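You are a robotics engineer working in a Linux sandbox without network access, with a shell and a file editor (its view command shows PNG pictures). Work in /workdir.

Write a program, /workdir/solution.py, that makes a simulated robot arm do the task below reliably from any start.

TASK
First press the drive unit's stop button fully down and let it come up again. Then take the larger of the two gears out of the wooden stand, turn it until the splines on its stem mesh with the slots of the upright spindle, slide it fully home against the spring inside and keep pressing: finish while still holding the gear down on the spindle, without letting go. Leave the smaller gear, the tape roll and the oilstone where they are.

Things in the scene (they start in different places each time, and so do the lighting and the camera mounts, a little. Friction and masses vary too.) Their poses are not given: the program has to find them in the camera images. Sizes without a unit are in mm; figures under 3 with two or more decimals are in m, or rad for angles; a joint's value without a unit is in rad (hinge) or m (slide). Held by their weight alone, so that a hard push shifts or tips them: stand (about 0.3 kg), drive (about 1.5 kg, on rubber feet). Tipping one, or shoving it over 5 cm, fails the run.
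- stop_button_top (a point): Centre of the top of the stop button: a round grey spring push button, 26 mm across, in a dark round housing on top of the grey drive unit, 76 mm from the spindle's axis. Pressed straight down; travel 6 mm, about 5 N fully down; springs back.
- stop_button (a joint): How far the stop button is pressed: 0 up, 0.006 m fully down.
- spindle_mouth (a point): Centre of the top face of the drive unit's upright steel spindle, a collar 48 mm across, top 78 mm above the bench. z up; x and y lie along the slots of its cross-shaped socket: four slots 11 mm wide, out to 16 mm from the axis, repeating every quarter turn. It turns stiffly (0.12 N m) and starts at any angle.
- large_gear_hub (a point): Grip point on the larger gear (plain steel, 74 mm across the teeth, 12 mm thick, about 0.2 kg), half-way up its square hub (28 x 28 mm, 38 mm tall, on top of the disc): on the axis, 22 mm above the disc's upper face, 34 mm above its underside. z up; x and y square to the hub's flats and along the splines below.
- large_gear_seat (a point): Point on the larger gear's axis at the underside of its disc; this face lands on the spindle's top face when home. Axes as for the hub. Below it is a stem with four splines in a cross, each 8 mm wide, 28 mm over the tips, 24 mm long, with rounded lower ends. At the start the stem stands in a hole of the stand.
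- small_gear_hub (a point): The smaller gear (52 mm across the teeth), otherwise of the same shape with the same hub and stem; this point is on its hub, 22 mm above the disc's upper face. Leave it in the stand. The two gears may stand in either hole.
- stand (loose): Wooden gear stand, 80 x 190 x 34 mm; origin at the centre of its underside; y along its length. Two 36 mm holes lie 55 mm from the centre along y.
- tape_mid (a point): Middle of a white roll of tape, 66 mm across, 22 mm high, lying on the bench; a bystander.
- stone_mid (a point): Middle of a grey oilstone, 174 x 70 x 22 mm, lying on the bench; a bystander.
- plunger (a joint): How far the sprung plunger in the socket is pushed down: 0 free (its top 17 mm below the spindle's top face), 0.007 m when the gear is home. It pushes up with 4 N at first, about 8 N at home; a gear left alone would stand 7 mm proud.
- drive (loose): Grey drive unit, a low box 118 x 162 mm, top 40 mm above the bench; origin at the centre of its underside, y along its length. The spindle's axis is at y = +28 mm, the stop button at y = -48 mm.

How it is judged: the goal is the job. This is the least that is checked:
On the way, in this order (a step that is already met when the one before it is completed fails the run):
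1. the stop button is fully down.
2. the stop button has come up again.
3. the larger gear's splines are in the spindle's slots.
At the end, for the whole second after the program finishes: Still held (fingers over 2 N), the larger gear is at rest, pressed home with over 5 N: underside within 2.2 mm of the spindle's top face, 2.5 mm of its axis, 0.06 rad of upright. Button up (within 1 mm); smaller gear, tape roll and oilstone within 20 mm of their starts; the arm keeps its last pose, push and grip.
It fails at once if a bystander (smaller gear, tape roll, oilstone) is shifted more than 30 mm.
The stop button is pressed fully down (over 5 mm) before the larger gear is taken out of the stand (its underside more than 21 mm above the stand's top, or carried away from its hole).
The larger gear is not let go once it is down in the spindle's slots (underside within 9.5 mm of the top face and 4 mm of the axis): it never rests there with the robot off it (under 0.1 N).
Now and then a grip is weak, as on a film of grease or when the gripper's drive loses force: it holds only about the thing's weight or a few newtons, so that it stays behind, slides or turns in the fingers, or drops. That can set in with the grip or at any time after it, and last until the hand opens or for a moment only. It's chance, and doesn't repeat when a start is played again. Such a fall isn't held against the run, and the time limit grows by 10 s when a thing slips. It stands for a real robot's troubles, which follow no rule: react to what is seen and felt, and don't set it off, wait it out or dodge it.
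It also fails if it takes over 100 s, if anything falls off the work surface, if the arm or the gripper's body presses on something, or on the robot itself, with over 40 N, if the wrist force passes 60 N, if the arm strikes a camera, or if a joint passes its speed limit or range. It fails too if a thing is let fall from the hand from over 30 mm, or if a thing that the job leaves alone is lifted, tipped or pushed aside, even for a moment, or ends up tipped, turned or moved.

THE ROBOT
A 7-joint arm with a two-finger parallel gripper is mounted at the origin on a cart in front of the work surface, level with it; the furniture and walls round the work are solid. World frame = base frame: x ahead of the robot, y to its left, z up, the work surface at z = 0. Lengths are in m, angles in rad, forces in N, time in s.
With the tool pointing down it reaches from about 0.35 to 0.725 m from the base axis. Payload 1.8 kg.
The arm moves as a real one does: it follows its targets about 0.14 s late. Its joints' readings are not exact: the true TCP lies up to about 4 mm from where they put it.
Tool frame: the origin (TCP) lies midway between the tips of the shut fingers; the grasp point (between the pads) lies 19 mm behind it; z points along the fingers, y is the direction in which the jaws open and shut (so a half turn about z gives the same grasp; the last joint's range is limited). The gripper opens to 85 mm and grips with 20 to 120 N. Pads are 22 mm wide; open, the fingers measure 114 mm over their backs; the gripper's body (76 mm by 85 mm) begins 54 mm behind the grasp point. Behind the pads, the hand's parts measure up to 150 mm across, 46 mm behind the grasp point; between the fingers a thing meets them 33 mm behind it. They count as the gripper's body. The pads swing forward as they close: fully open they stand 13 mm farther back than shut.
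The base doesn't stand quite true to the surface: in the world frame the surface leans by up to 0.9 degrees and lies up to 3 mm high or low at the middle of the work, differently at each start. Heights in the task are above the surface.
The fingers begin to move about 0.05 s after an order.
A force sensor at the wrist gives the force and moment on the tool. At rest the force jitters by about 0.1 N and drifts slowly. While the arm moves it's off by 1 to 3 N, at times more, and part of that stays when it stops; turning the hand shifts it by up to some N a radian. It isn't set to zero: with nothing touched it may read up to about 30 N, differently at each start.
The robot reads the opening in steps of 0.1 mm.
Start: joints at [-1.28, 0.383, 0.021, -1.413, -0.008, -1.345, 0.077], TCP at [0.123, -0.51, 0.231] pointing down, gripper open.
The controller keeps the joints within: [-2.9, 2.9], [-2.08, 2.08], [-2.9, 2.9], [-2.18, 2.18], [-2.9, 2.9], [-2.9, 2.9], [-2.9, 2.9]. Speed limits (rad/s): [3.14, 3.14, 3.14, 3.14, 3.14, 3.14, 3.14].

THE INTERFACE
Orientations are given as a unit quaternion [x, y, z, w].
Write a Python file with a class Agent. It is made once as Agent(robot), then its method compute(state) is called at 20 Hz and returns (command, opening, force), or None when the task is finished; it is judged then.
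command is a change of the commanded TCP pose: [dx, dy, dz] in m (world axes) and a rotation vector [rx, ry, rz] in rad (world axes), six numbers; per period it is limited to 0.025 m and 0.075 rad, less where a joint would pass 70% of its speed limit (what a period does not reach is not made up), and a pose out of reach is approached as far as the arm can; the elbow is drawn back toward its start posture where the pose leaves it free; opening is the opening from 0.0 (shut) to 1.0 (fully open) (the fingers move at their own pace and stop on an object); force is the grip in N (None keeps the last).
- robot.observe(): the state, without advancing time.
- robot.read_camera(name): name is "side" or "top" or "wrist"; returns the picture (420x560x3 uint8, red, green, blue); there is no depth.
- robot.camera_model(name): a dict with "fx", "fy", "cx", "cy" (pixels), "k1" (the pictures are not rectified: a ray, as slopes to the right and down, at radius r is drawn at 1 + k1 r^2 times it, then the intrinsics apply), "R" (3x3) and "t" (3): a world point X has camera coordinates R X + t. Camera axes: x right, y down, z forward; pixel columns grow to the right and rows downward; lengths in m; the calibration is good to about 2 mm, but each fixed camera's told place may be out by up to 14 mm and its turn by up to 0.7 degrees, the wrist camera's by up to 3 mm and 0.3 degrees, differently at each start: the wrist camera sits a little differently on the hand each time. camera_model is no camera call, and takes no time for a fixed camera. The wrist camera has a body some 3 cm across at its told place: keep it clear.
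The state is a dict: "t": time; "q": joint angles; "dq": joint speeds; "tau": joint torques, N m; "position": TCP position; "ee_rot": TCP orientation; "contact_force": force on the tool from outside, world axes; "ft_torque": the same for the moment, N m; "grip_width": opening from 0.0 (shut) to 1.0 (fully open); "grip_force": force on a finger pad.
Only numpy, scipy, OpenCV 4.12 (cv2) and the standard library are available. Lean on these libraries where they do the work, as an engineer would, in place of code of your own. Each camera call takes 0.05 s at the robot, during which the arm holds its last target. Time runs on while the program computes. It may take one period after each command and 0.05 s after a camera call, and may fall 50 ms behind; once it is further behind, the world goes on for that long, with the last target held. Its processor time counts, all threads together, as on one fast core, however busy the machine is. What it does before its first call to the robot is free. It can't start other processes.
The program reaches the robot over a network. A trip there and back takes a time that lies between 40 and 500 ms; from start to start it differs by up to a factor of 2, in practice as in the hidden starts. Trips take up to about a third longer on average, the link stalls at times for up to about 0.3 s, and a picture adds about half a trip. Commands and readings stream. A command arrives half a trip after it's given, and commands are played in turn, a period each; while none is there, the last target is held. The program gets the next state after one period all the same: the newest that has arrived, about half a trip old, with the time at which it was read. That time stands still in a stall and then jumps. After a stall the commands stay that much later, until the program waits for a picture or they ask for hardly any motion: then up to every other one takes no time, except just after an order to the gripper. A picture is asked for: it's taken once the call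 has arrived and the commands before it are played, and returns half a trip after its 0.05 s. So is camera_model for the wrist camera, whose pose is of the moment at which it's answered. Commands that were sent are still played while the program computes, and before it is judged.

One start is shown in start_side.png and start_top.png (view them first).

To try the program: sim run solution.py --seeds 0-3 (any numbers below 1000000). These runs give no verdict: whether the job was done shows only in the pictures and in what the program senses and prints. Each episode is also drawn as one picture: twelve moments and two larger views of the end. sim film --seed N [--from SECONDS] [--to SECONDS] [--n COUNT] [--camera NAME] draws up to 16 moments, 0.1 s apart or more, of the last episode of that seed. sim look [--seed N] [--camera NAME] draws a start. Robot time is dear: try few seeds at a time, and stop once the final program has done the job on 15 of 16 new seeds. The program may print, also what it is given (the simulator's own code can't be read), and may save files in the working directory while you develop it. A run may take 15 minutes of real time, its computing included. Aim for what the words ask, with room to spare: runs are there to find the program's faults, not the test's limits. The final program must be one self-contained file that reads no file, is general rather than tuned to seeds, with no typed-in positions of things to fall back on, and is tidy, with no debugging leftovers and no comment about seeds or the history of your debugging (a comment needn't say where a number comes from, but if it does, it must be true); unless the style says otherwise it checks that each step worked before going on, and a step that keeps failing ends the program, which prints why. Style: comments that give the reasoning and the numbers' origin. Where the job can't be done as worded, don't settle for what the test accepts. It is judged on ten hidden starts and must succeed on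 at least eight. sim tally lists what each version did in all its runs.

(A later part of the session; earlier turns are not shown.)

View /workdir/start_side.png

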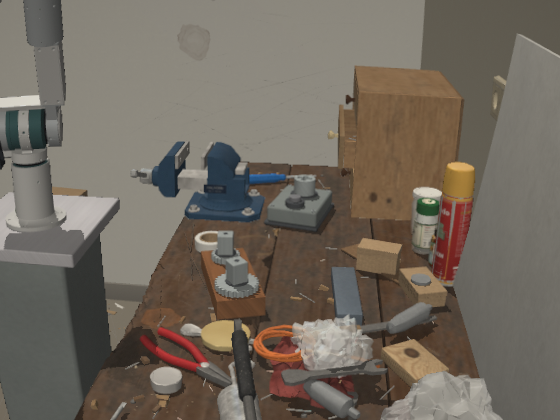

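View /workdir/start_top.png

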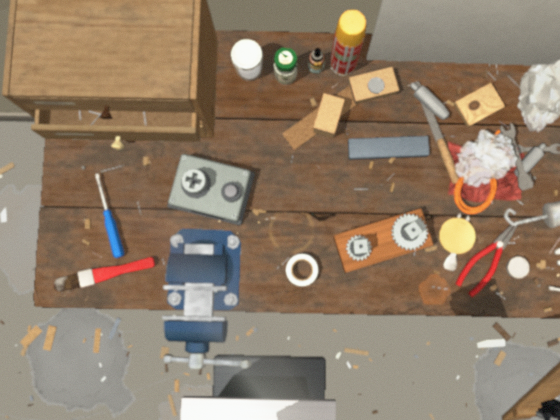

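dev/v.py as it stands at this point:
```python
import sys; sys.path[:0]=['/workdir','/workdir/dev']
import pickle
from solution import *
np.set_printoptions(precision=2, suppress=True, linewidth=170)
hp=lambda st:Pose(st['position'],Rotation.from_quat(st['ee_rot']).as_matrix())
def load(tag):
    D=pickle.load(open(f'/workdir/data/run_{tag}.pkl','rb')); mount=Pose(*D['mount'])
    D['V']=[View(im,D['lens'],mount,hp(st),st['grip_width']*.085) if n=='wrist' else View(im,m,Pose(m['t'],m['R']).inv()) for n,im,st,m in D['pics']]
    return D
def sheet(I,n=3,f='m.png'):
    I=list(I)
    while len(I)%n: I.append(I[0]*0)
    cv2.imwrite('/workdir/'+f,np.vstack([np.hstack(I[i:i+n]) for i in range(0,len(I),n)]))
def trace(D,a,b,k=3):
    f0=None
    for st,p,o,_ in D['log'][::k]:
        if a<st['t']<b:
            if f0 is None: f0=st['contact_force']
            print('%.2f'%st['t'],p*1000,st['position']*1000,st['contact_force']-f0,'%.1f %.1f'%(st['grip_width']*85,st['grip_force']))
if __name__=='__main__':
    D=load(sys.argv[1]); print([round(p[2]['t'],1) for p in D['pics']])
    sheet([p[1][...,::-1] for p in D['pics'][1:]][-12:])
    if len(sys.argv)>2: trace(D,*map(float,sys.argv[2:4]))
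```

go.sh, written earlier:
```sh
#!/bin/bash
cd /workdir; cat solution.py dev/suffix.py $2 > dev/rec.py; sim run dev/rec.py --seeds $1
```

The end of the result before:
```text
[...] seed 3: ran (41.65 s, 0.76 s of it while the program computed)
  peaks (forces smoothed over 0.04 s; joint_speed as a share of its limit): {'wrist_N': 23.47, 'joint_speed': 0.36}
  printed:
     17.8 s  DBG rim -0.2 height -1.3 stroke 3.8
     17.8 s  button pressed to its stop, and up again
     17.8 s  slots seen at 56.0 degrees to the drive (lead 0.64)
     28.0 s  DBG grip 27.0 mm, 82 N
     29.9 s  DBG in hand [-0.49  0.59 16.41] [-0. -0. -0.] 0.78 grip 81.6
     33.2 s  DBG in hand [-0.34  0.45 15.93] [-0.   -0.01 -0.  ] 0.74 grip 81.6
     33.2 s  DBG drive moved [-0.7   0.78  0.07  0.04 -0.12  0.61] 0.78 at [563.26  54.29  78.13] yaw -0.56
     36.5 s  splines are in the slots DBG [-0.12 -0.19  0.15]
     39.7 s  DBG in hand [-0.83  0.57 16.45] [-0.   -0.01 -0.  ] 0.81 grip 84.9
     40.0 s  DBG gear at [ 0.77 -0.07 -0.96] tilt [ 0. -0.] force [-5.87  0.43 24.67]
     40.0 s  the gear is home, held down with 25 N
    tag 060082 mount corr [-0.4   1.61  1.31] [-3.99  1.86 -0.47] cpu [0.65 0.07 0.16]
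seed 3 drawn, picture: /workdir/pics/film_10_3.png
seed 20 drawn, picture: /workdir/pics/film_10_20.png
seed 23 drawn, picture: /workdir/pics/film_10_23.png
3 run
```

```bash
cd /workdir; sed -i 's/^TIP_HEIGHT = .*/TIP_HEIGHT = DISC_TOP + 1 * MM  # above the underside: the tips all but touch the disc, as the pads are as long as the hub/; /^BOSS_TOP/d' solution.py; dev/go.sh 4-9 | grep -v "button pressed\|slots seen\|drawn"
```

```text
seed 4: ran (46.28 s, 0.79 s of it while the program computed)
  peaks (forces smoothed over 0.04 s; joint_speed as a share of its limit): {'wrist_N': 21.78, 'joint_speed': 0.36}
  printed:
     18.6 s  DBG rim 1.0 height 2.5 stroke 3.8
     29.9 s  DBG grip 27.0 mm, 83 N
     31.7 s  DBG in hand [-0.51  0.53 13.55] [-0.   -0.01 -0.  ] 0.92 grip 82.3
     37.3 s  DBG in hand [-0.45  0.53 13.61] [-0.   -0.01 -0.  ] 0.90 grip 82.4
     37.3 s  DBG drive moved [-0.65  0.13 -0.05 -0.07 -0.03  0.28] 0.81 at [606.33  86.27  82.21] yaw -0.06
     40.9 s  splines are in the slots DBG [ 0.02 -0.09  0.03]
     44.3 s  DBG in hand [-0.66  0.45 13.47] [-0.   -0.01 -0.  ] 0.86 grip 84.9
     44.5 s  DBG gear at [ 0.8   0.11 -0.73] tilt [-0. -0.] force [-4.46  0.41 21.88]
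     44.5 s  the gear is home, held down with 22 N
    tag 148506 mount corr [-0.8  -0.05 -2.61] [-1.86  1.39 -0.14] cpu [0.59 0.09 0.17 0.06]
seed 5: ran (45.47 s, 0.78 s of it while the program computed)
  peaks (forces smoothed over 0.04 s; joint_speed as a share of its limit): {'wrist_N': 21.97, 'joint_speed': 0.36}
  printed:
     18.1 s  DBG rim 0.6 height 1.8 stroke 4.2
     29.6 s  DBG grip 27.0 mm, 83 N
     31.4 s  DBG in hand [-0.13  0.3  12.73] [-0.  0.  0.] 0.92 grip 82.4
     36.2 s  DBG in hand [-0.26  0.27 12.87] [-0. -0.  0.] 0.84 grip 82.4
     36.2 s  DBG drive moved [-1.12  0.2   0.01 -0.09 -0.11 -0.98] 0.84 at [596.19  91.02  81.7 ] yaw 0.35
     40.1 s  splines are in the slots DBG [-0.26 -0.05  0.3 ]
     43.5 s  DBG in hand [-0.39  0.29 12.79] [-0. -0.  0.] 0.87 grip 85.3
     43.8 s  DBG gear at [ 0.73 -0.18 -0.23] tilt [-0.01  0.  ] force [-5.4   0.61 24.04]
     43.8 s  the gear is home, held down with 24 N
    tag 030260 mount corr [-2.36 -0.66 -1.84] [-0.08  0.18 -0.11] cpu [0.58 0.08 0.15]
seed 6: ran (47.67 s, 0.83 s of it while the program computed)
  peaks (forces smoothed over 0.04 s; joint_speed as a share of its limit): {'wrist_N': 23.56, 'joint_speed': 0.36}
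  printed:
     19.5 s  DBG rim 0.8 height -2.2 stroke 3.7
     31.2 s  DBG grip 27.0 mm, 83 N
     33.1 s  DBG in hand [ 0.16  0.64 13.21] [-0.01 -0.01 -0.  ] 0.90 grip 82.8
     38.1 s  DBG in hand [ 0.2   0.31 13.18] [-0.   -0.01  0.  ] 0.82 grip 82.8
     38.1 s  DBG drive moved [-0.84  0.28  0.07 -0.13 -0.06  0.48] 0.79 at [586.07  66.41  82.37] yaw 0.65
     42.0 s  splines are in the slots DBG [-0.22  0.12  0.1 ]
     45.7 s  DBG in hand [ 0.11  0.22 12.68] [ 0.   -0.01  0.  ] 0.84 grip 85.7
     45.9 s  DBG gear at [ 1.21 -0.2  -0.44] tilt [-0.  0.] force [-4.21  1.08 22.82]
     45.9 s  the gear is home, held down with 23 N
    tag 067863 mount corr [-0.4  -0.83  2.14] [-2.04  2.1  -0.13] cpu [0.58 0.07 0.16 0.06]
seed 7: ran (42.13 s, 0.85 s of it while the program computed)
  peaks (forces smoothed over 0.04 s; joint_speed as a share of its limit): {'wrist_N': 22.02, 'joint_speed': 0.36}
  printed:
     17.8 s  DBG rim 1.1 height -0.3 stroke 4.2
     27.9 s  DBG grip 27.0 mm, 83 N
     29.5 s  DBG in hand [ 0.24  0.23 13.09] [ 0.   -0.01 -1.57] 0.92 grip 82.4
     34.2 s  DBG in hand [ 0.02  0.43 13.79] [ 0.   -0.01 -1.58] 0.83 grip 82.4
     34.2 s  DBG drive moved [-0.49  0.13  0.1  -0.05 -0.03 -0.19] 0.75 at [590.32  86.02  83.88] yaw 0.70
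     37.3 s  splines are in the slots DBG [-0.02 -0.18 -0.03]
     40.4 s  DBG in hand [-0.17  0.53 13.98] [-0.   -0.01 -1.58] 0.86 grip 85.0
     40.6 s  DBG gear at [ 1.17 -0.18 -1.17] tilt [-0.01 -0.01] force [-4.45  0.76 22.8 ]
     40.6 s  the gear is home, held down with 23 N
    tag 035598 mount corr [-0.18  1.02  0.24] [-1.5   1.69 -0.28] cpu [0.59 0.08 0.16 0.06]
seed 8: ran (55.52 s, 0.74 s of it while the program computed)
  peaks (forces smoothed over 0.04 s; joint_speed as a share of its limit): {'wrist_N': 23.28, 'joint_speed': 0.36}
  printed:
     23.0 s  DBG rim 0.1 height -0.1 stroke 4.0
     35.4 s  DBG grip 27.0 mm, 83 N
     37.4 s  DBG in hand [-0.57  0.11 13.77] [-0.   -0.   -1.57] 0.96 grip 82.5
     45.6 s  DBG in hand [-0.45 -0.14 13.6 ] [ 0.    0.   -1.57] 0.89 grip 82.4
     45.6 s  DBG drive moved [-1.17  0.39  0.02  0.09  0.02 -0.85] 0.88 at [571.73 144.06  80.  ] yaw 0.70
     49.7 s  splines are in the slots DBG [ 0.12  0.11 -0.12]
     53.5 s  DBG in hand [-0.71 -0.08 13.49] [ 0.   -0.   -1.57] 0.87 grip 85.4
     53.7 s  DBG gear at [ 1.02 -0.31 -0.69] tilt [-0.02  0.  ] force [-4.22 -0.31 23.12]
     53.7 s  the gear is home, held down with 23 N
    tag 002121 mount corr [0.3  0.62 0.07] [ 0.96  1.31 -0.6 ] cpu [0.57 0.07 0.17]
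seed 9: ran (45.67 s, 0.71 s of it while the program computed)
  peaks (forces smoothed over 0.04 s; joint_speed as a share of its limit): {'wrist_N': 21.17, 'joint_speed': 0.36}
  printed:
     19.3 s  DBG rim 0.5 height -0.9 stroke 4.2
     30.3 s  DBG grip 27.0 mm, 82 N
     32.1 s  DBG in hand [ 0.4   0.35 13.09] [-0.   -0.01 -0.  ] 0.88 grip 81.4
     36.5 s  DBG in hand [ 0.36  0.31 13.16] [-0.   -0.01  0.  ] 0.79 grip 81.5
     36.5 s  DBG drive moved [-0.95  0.13  0.08 -0.13 -0.01  0.12] 0.83 at [593.47  59.9   77.86] yaw 0.45
     40.2 s  splines are in the slots DBG [0.19 0.07 0.06]
     43.7 s  DBG in hand [ 0.19  0.25 13.1 ] [-0.   -0.01  0.  ] 0.82 grip 84.5
     43.9 s  DBG gear at [ 0.97  0.05 -0.41] tilt [-0.01  0.01] force [-3.9   0.12 22.97]
     43.9 s  the gear is home, held down with 23 N
    tag 066897 mount corr [-0.61 -1.08  0.85] [-0.76  0.36  0.29] cpu [0.6  0.07 0.15]
6 run
```

View /workdir/pics/film_11_8.png

```bash
cd /workdir; ls pics | grep film; sim film --seed 1 --from 66.3 --to 67.8 --n 16 --camera wrist; cat > dev/t7.py <<'E'
from v import *
D=load('002121'); L=[l[0] for l in D['log'][::15]]
def fk(q,x):
    T=Pose([0,0,x[0]]); Z=lambda a:Pose(R=turn([0,0,a])); Y=lambda a:Pose(R=turn([0,a,0]))
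    T=T@Z(q[0])@Y(q[1])@Z(q[2])@Pose([x[4],0,x[1]])@Y(-q[3])@Z(q[4])@Pose([0,0,x[2]])@Y(x[5]*q[5])@Z(q[6])@Pose([0,0,x[3]]); return T
for sg in (1,-1):
    r=least_squares(lambda x:np.concatenate([fk(s['q'],np.r_[x,sg]).p-s['position'] for s in L]),[.3,.4,.4,.3,0]); print(r.x*1000,abs(r.fun).max())
print([round(p[2]['t'],1) for p in D['pics']]); trace(D,37,46,4)
E
python3 dev/t7.py
```

```text
The path /workdir/pics/film_11_8.png does not exist. Please provide a valid path.
```

```text
film_10_20.png
film_10_23.png
film_10_3.png
film_16_4.png
film_16_5.png
film_16_6.png
film_16_7.png
film_16_8.png
film_16_9.png
film_1_0.png
film_2_0.png
film_3_0.png
film_5_0.png
film_5_1.png
film_6_1.png
film_7_2.png
picture: /workdir/pics/part_1_1.png
[-93.39 495.22 394.44 -60.83  -0.33] 0.04908090449396557
[1206.47  482.07  340.43 1347.89    2.94] 0.04731425878654097
[1.1, 7.9, 10.0, 14.4, 23.0, 27.9, 31.7, 37.4, 43.8, 45.6, 53.5]
37.47 [ 498.04 -289.54  143.05] [ 497.06 -295.07  142.88] [0. 0. 0.] 27.0 82.5
37.66 [ 502.03 -266.56  143.09] [ 497.09 -295.12  142.99] [-0.    0.03  0.01] 27.0 82.5
37.83 [ 508.5  -229.23  143.15] [ 497.11 -295.13  143.03] [-0.13  0.04 -0.06] 27.0 82.5
38.07 [ 516.82 -181.26  143.23] [ 498.61 -292.86  145.26] [ 0.07 -0.75  1.04] 27.0 82.4
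38.27 [ 526.35 -126.35  143.32] [ 502.26 -269.47  143.99] [-0.19 -0.06  0.05] 27.0 82.4
38.47 [536.44 -68.2  143.41] [ 508.6  -232.32  143.56] [-0.21 -0.46 -0.03] 27.0 82.4
38.66 [546.45 -10.51 143.51] [ 516.39 -187.33  143.56] [0.23 0.41 0.65] 27.0 82.4
38.87 [555.73  43.01 143.59] [ 526.23 -130.89  143.74] [ 1.28 -0.75  0.13] 27.0 82.4
39.05 [563.65  88.67 143.67] [535.38 -77.84 143.85] [0.04 0.19 0.34] 27.0 82.4
39.27 [569.57 122.76 143.72] [541.29 -31.87 144.39] [ 0.34 -0.77  0.27] 27.0 82.4
39.44 [572.83 141.58 143.75] [548.4   12.32 144.68] [ 0.69 -0.34 -1.27] 27.0 82.4
39.67 [573.27 144.1  140.59] [558.06  77.32 144.69] [-0.45  1.42  0.16] 27.0 82.4
39.80 [573.27 144.1  128.64] [564.07 100.56 144.87] [-0.54  0.77  0.25] 27.0 82.4
40.03 [573.27 144.1  127.76] [570.76 133.15 143.92] [ 0.3   0.85 -0.64] 27.0 82.4
40.23 [573.27 144.1  127.76] [572.48 146.02 143.75] [0.15 1.06 0.36] 27.0 82.4
40.45 [573.27 144.1  127.76] [576.12 138.76 139.24] [ 0.83 -0.04 -0.2 ] 27.0 82.4
40.61 [573.27 144.1  127.76] [574.53 137.99 130.46] [ 0.01 -0.79 -0.21] 27.0 82.4
40.83 [573.27 144.1  127.76] [572.49 147.15 128.07] [0.84 0.11 0.2 ] 27.0 82.4
40.96 [573.27 144.1  127.76] [571.36 150.86 127.16] [-0.05  1.65 -0.43] 27.0 82.4
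41.27 [573.27 144.1  127.76] [572.94 139.33 126.82] [ 0.68  0.07 -0.23] 27.0 82.4
41.39 [573.27 144.1  127.76] [573.32 139.84 127.31] [ 0.24  0.16 -0.07] 27.0 82.4
41.63 [573.27 144.1  127.76] [572.09 148.79 127.51] [0.12 0.39 0.4 ] 27.0 82.4
41.83 [573.27 144.1  127.76] [573.11 145.37 127.81] [0.58 0.2  0.22] 27.0 82.4
42.07 [573.27 144.1  127.76] [573.72 141.99 127.79] [-0.03  0.04  0.07] 27.0 82.4
42.26 [573.27 144.1  127.76] [572.83 145.95 127.76] [0.19 0.34 0.06] 27.0 82.4
42.42 [573.27 144.1  127.76] [572.88 146.   127.73] [0.6  0.58 0.15] 27.0 82.4
42.67 [573.27 144.1  127.76] [573.6  142.99 127.78] [0.4  0.46 0.09] 27.0 82.4
42.82 [573.27 144.1  127.76] [573.68 142.65 127.77] [0.37 0.35 0.25] 27.0 82.4
43.91 [573.3  144.1  127.76] [573.33 144.1  127.77] [0.33 0.46 0.25] 27.0 82.4
44.13 [573.3  144.1  127.76] [573.33 144.09 127.77] [0.31 0.33 0.21] 27.0 82.4
44.33 [573.3  144.1  127.76] [573.33 144.09 127.77] [0.48 0.4  0.24] 27.0 82.4
44.50 [573.3  144.1  127.76] [573.21 144.03 127.78] [0.29 0.23 0.12] 27.0 82.4
44.73 [573.3  144.1  127.76] [573.37 144.13 127.76] [0.43 0.31 0.3 ] 27.0 82.4
45.75 [572.27 144.24 127.62] [573.38 144.11 127.77] [0.49 0.31 0.25] 27.0 82.4
45.91 [572.15 144.25 126.25] [573.38 144.11 127.77] [0.49 0.38 0.29] 27.0 82.4
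```

```bash
cd /workdir; cat > dev/t7.py <<'E'
from v import *
import itertools
D=load('002121'); L=[l[0] for l in D['log'][::15]]
def fk(q,x,sg):
    T=Pose([0,0,x[0]]); Z=lambda a:Pose(R=turn([0,0,a])); Y=lambda a:Pose(R=turn([0,a,0]))
    return T@Z(q[0])@Y(q[1])@Z(q[2])@Pose([0,0,x[1]])@Y(sg[0]*q[3])@Z(q[4])@Pose([0,0,x[2]])@Y(sg[1]*q[5])@Z(q[6])@Pose([0,0,x[3]])
for sg in itertools.product((1,-1),repeat=2):
    r=least_squares(lambda x:np.concatenate([fk(s['q'],x,sg).p-s['position'] for s in L]),[.3,.4,.4,.3]); print(sg,r.x*1000,abs(r.fun).max(), fk(L[5]['q'],r.x,sg).R[:,2],hp(L[5]).R[:,2])
E
python3 dev/t7.py
```

View /workdir/pics/film_16_8.png

View /workdir/pics/part_1_1.png

```text
(1, 1) [-605.55 1257.44 -303.85  381.02] 0.15137684919319697 [-0.56  0.15 -0.81] [ 0.01 -0.01 -1.  ]
(1, -1) [-376.96  773.91 -206.65  -48.04] 0.21108513552225808 [-0.25 -0.32  0.92] [ 0.01 -0.01 -1.  ]
(-1, 1) [-93.37 495.23 394.12 -60.82] 0.04908241825089339 [0.73 0.19 0.66] [ 0.01 -0.01 -1.  ]
(-1, -1) [1206.05  481.95  343.3  1347.6 ] 0.047311529822899004 [ 0.01 -0.01 -1.  ] [ 0.01 -0.01 -1.  ]
```

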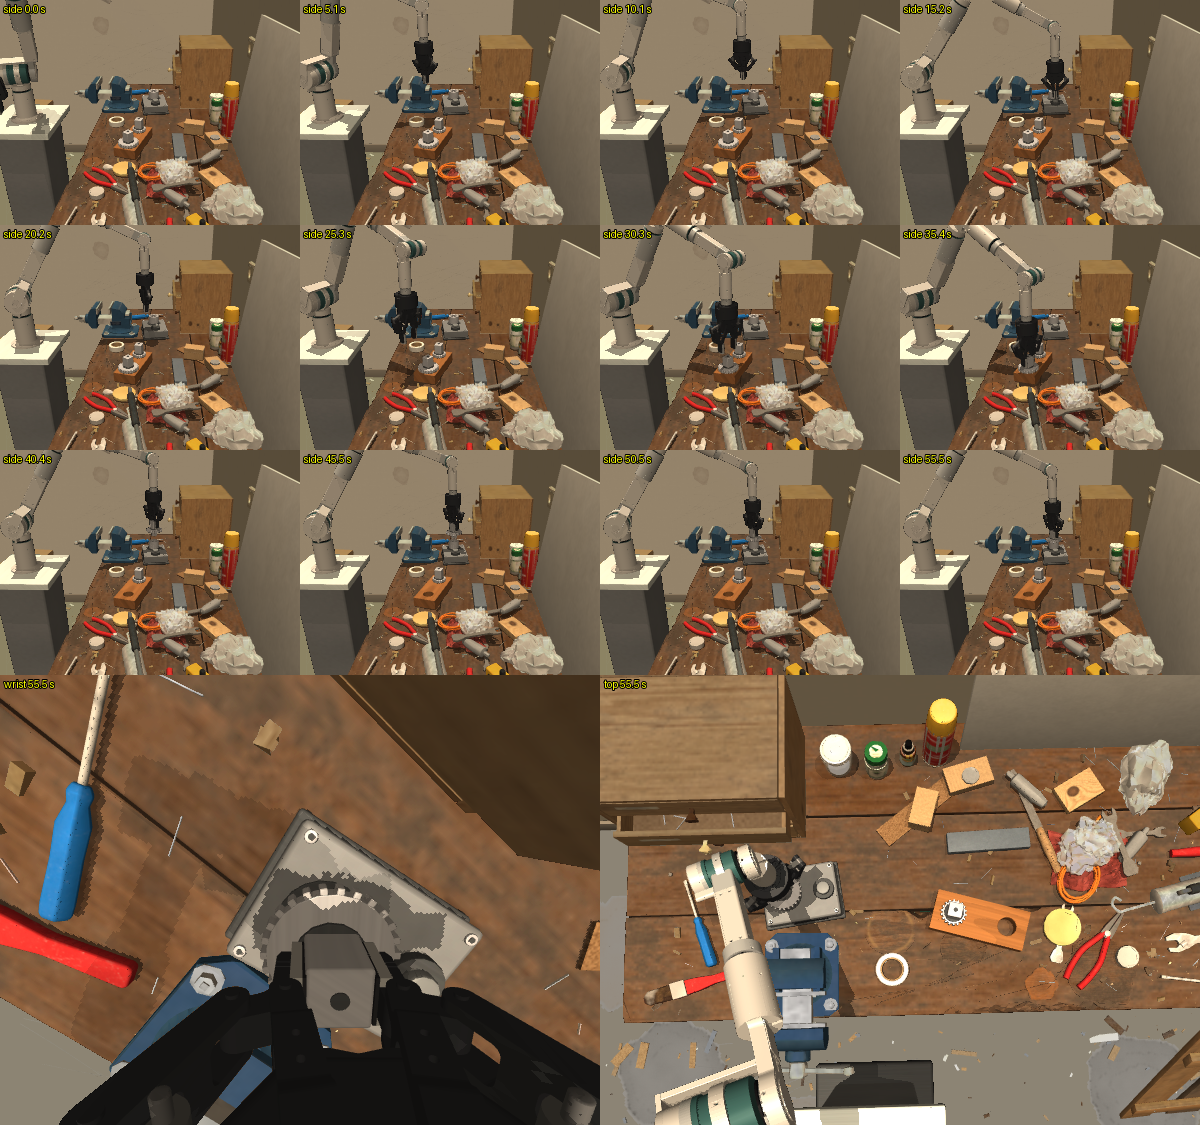

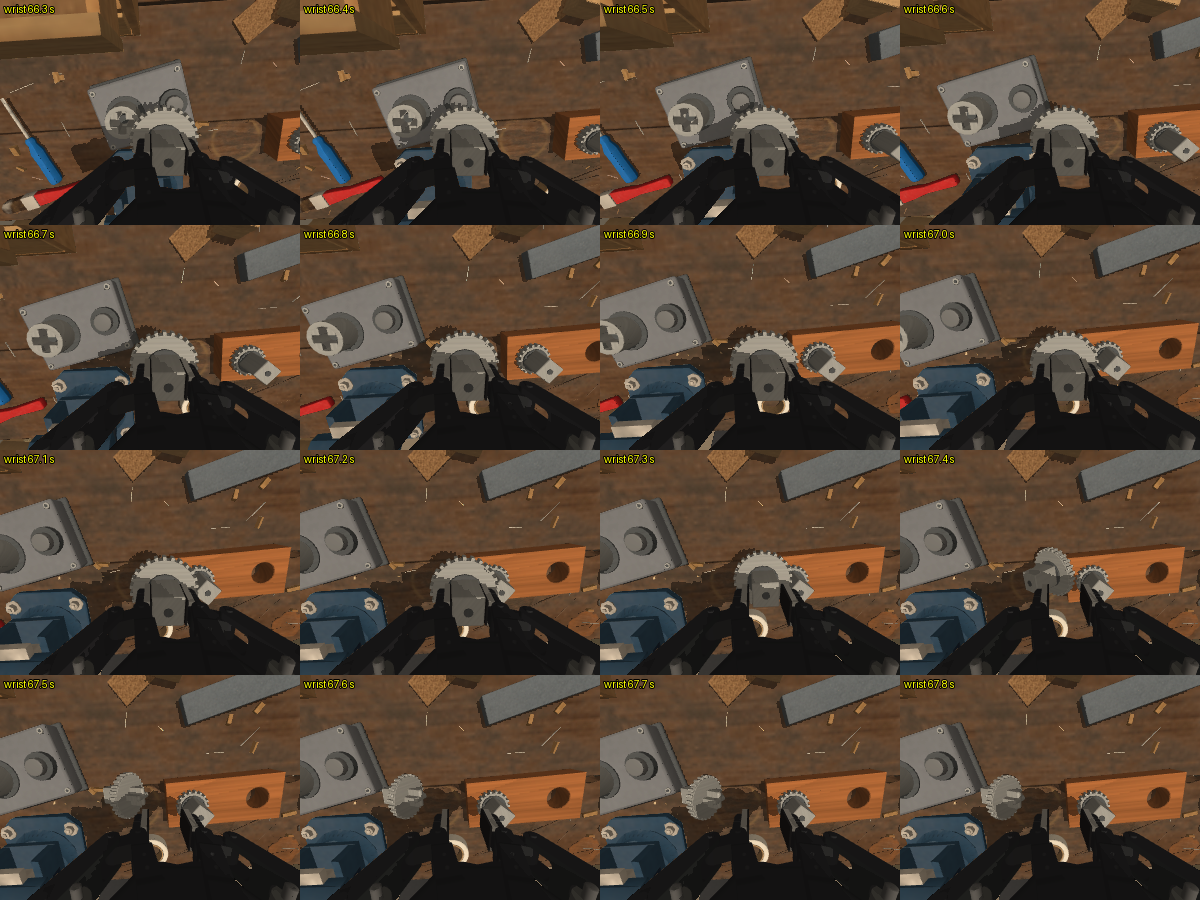

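```bash
cd /workdir; cat > dev/t7.py <<'E'
from v import *
L=[l[0] for t in ('002121','067863') for l in load(t)['log'][::20]]
def fk(q,x):
    Z=lambda a:Pose(R=turn([0,0,a])); Y=lambda a:Pose(R=turn([0,a,0]))
    return Pose([0,0,x[0]])@Z(q[0])@Pose([x[4],x[5],0])@Y(q[1])@Z(q[2])@Pose([x[6],x[7],x[1]])@Y(-q[3])@Pose([x[8],0,0])@Z(q[4])@Pose([0,x[9],x[2]])@Y(-q[5])@Pose([x[10],0,0])@Z(q[6])@Pose([0,0,x[3]])
x0=np.r_[.3,.4,.4,.3,np.zeros(7)]
r=least_squares(lambda x:np.r_[np.concatenate([fk(s['q'],x).p-s['position'] for s in L]),(x-x0)*1e-5],x0); print(r.x*1000,abs(r.fun).max())
E
python3 dev/t7.py
```

```text
[213.64 441.24 366.64 309.    -0.    60.73  -0.   -57.62  -0.   -39.73  -0.  ] 8.636000124644272e-07
```

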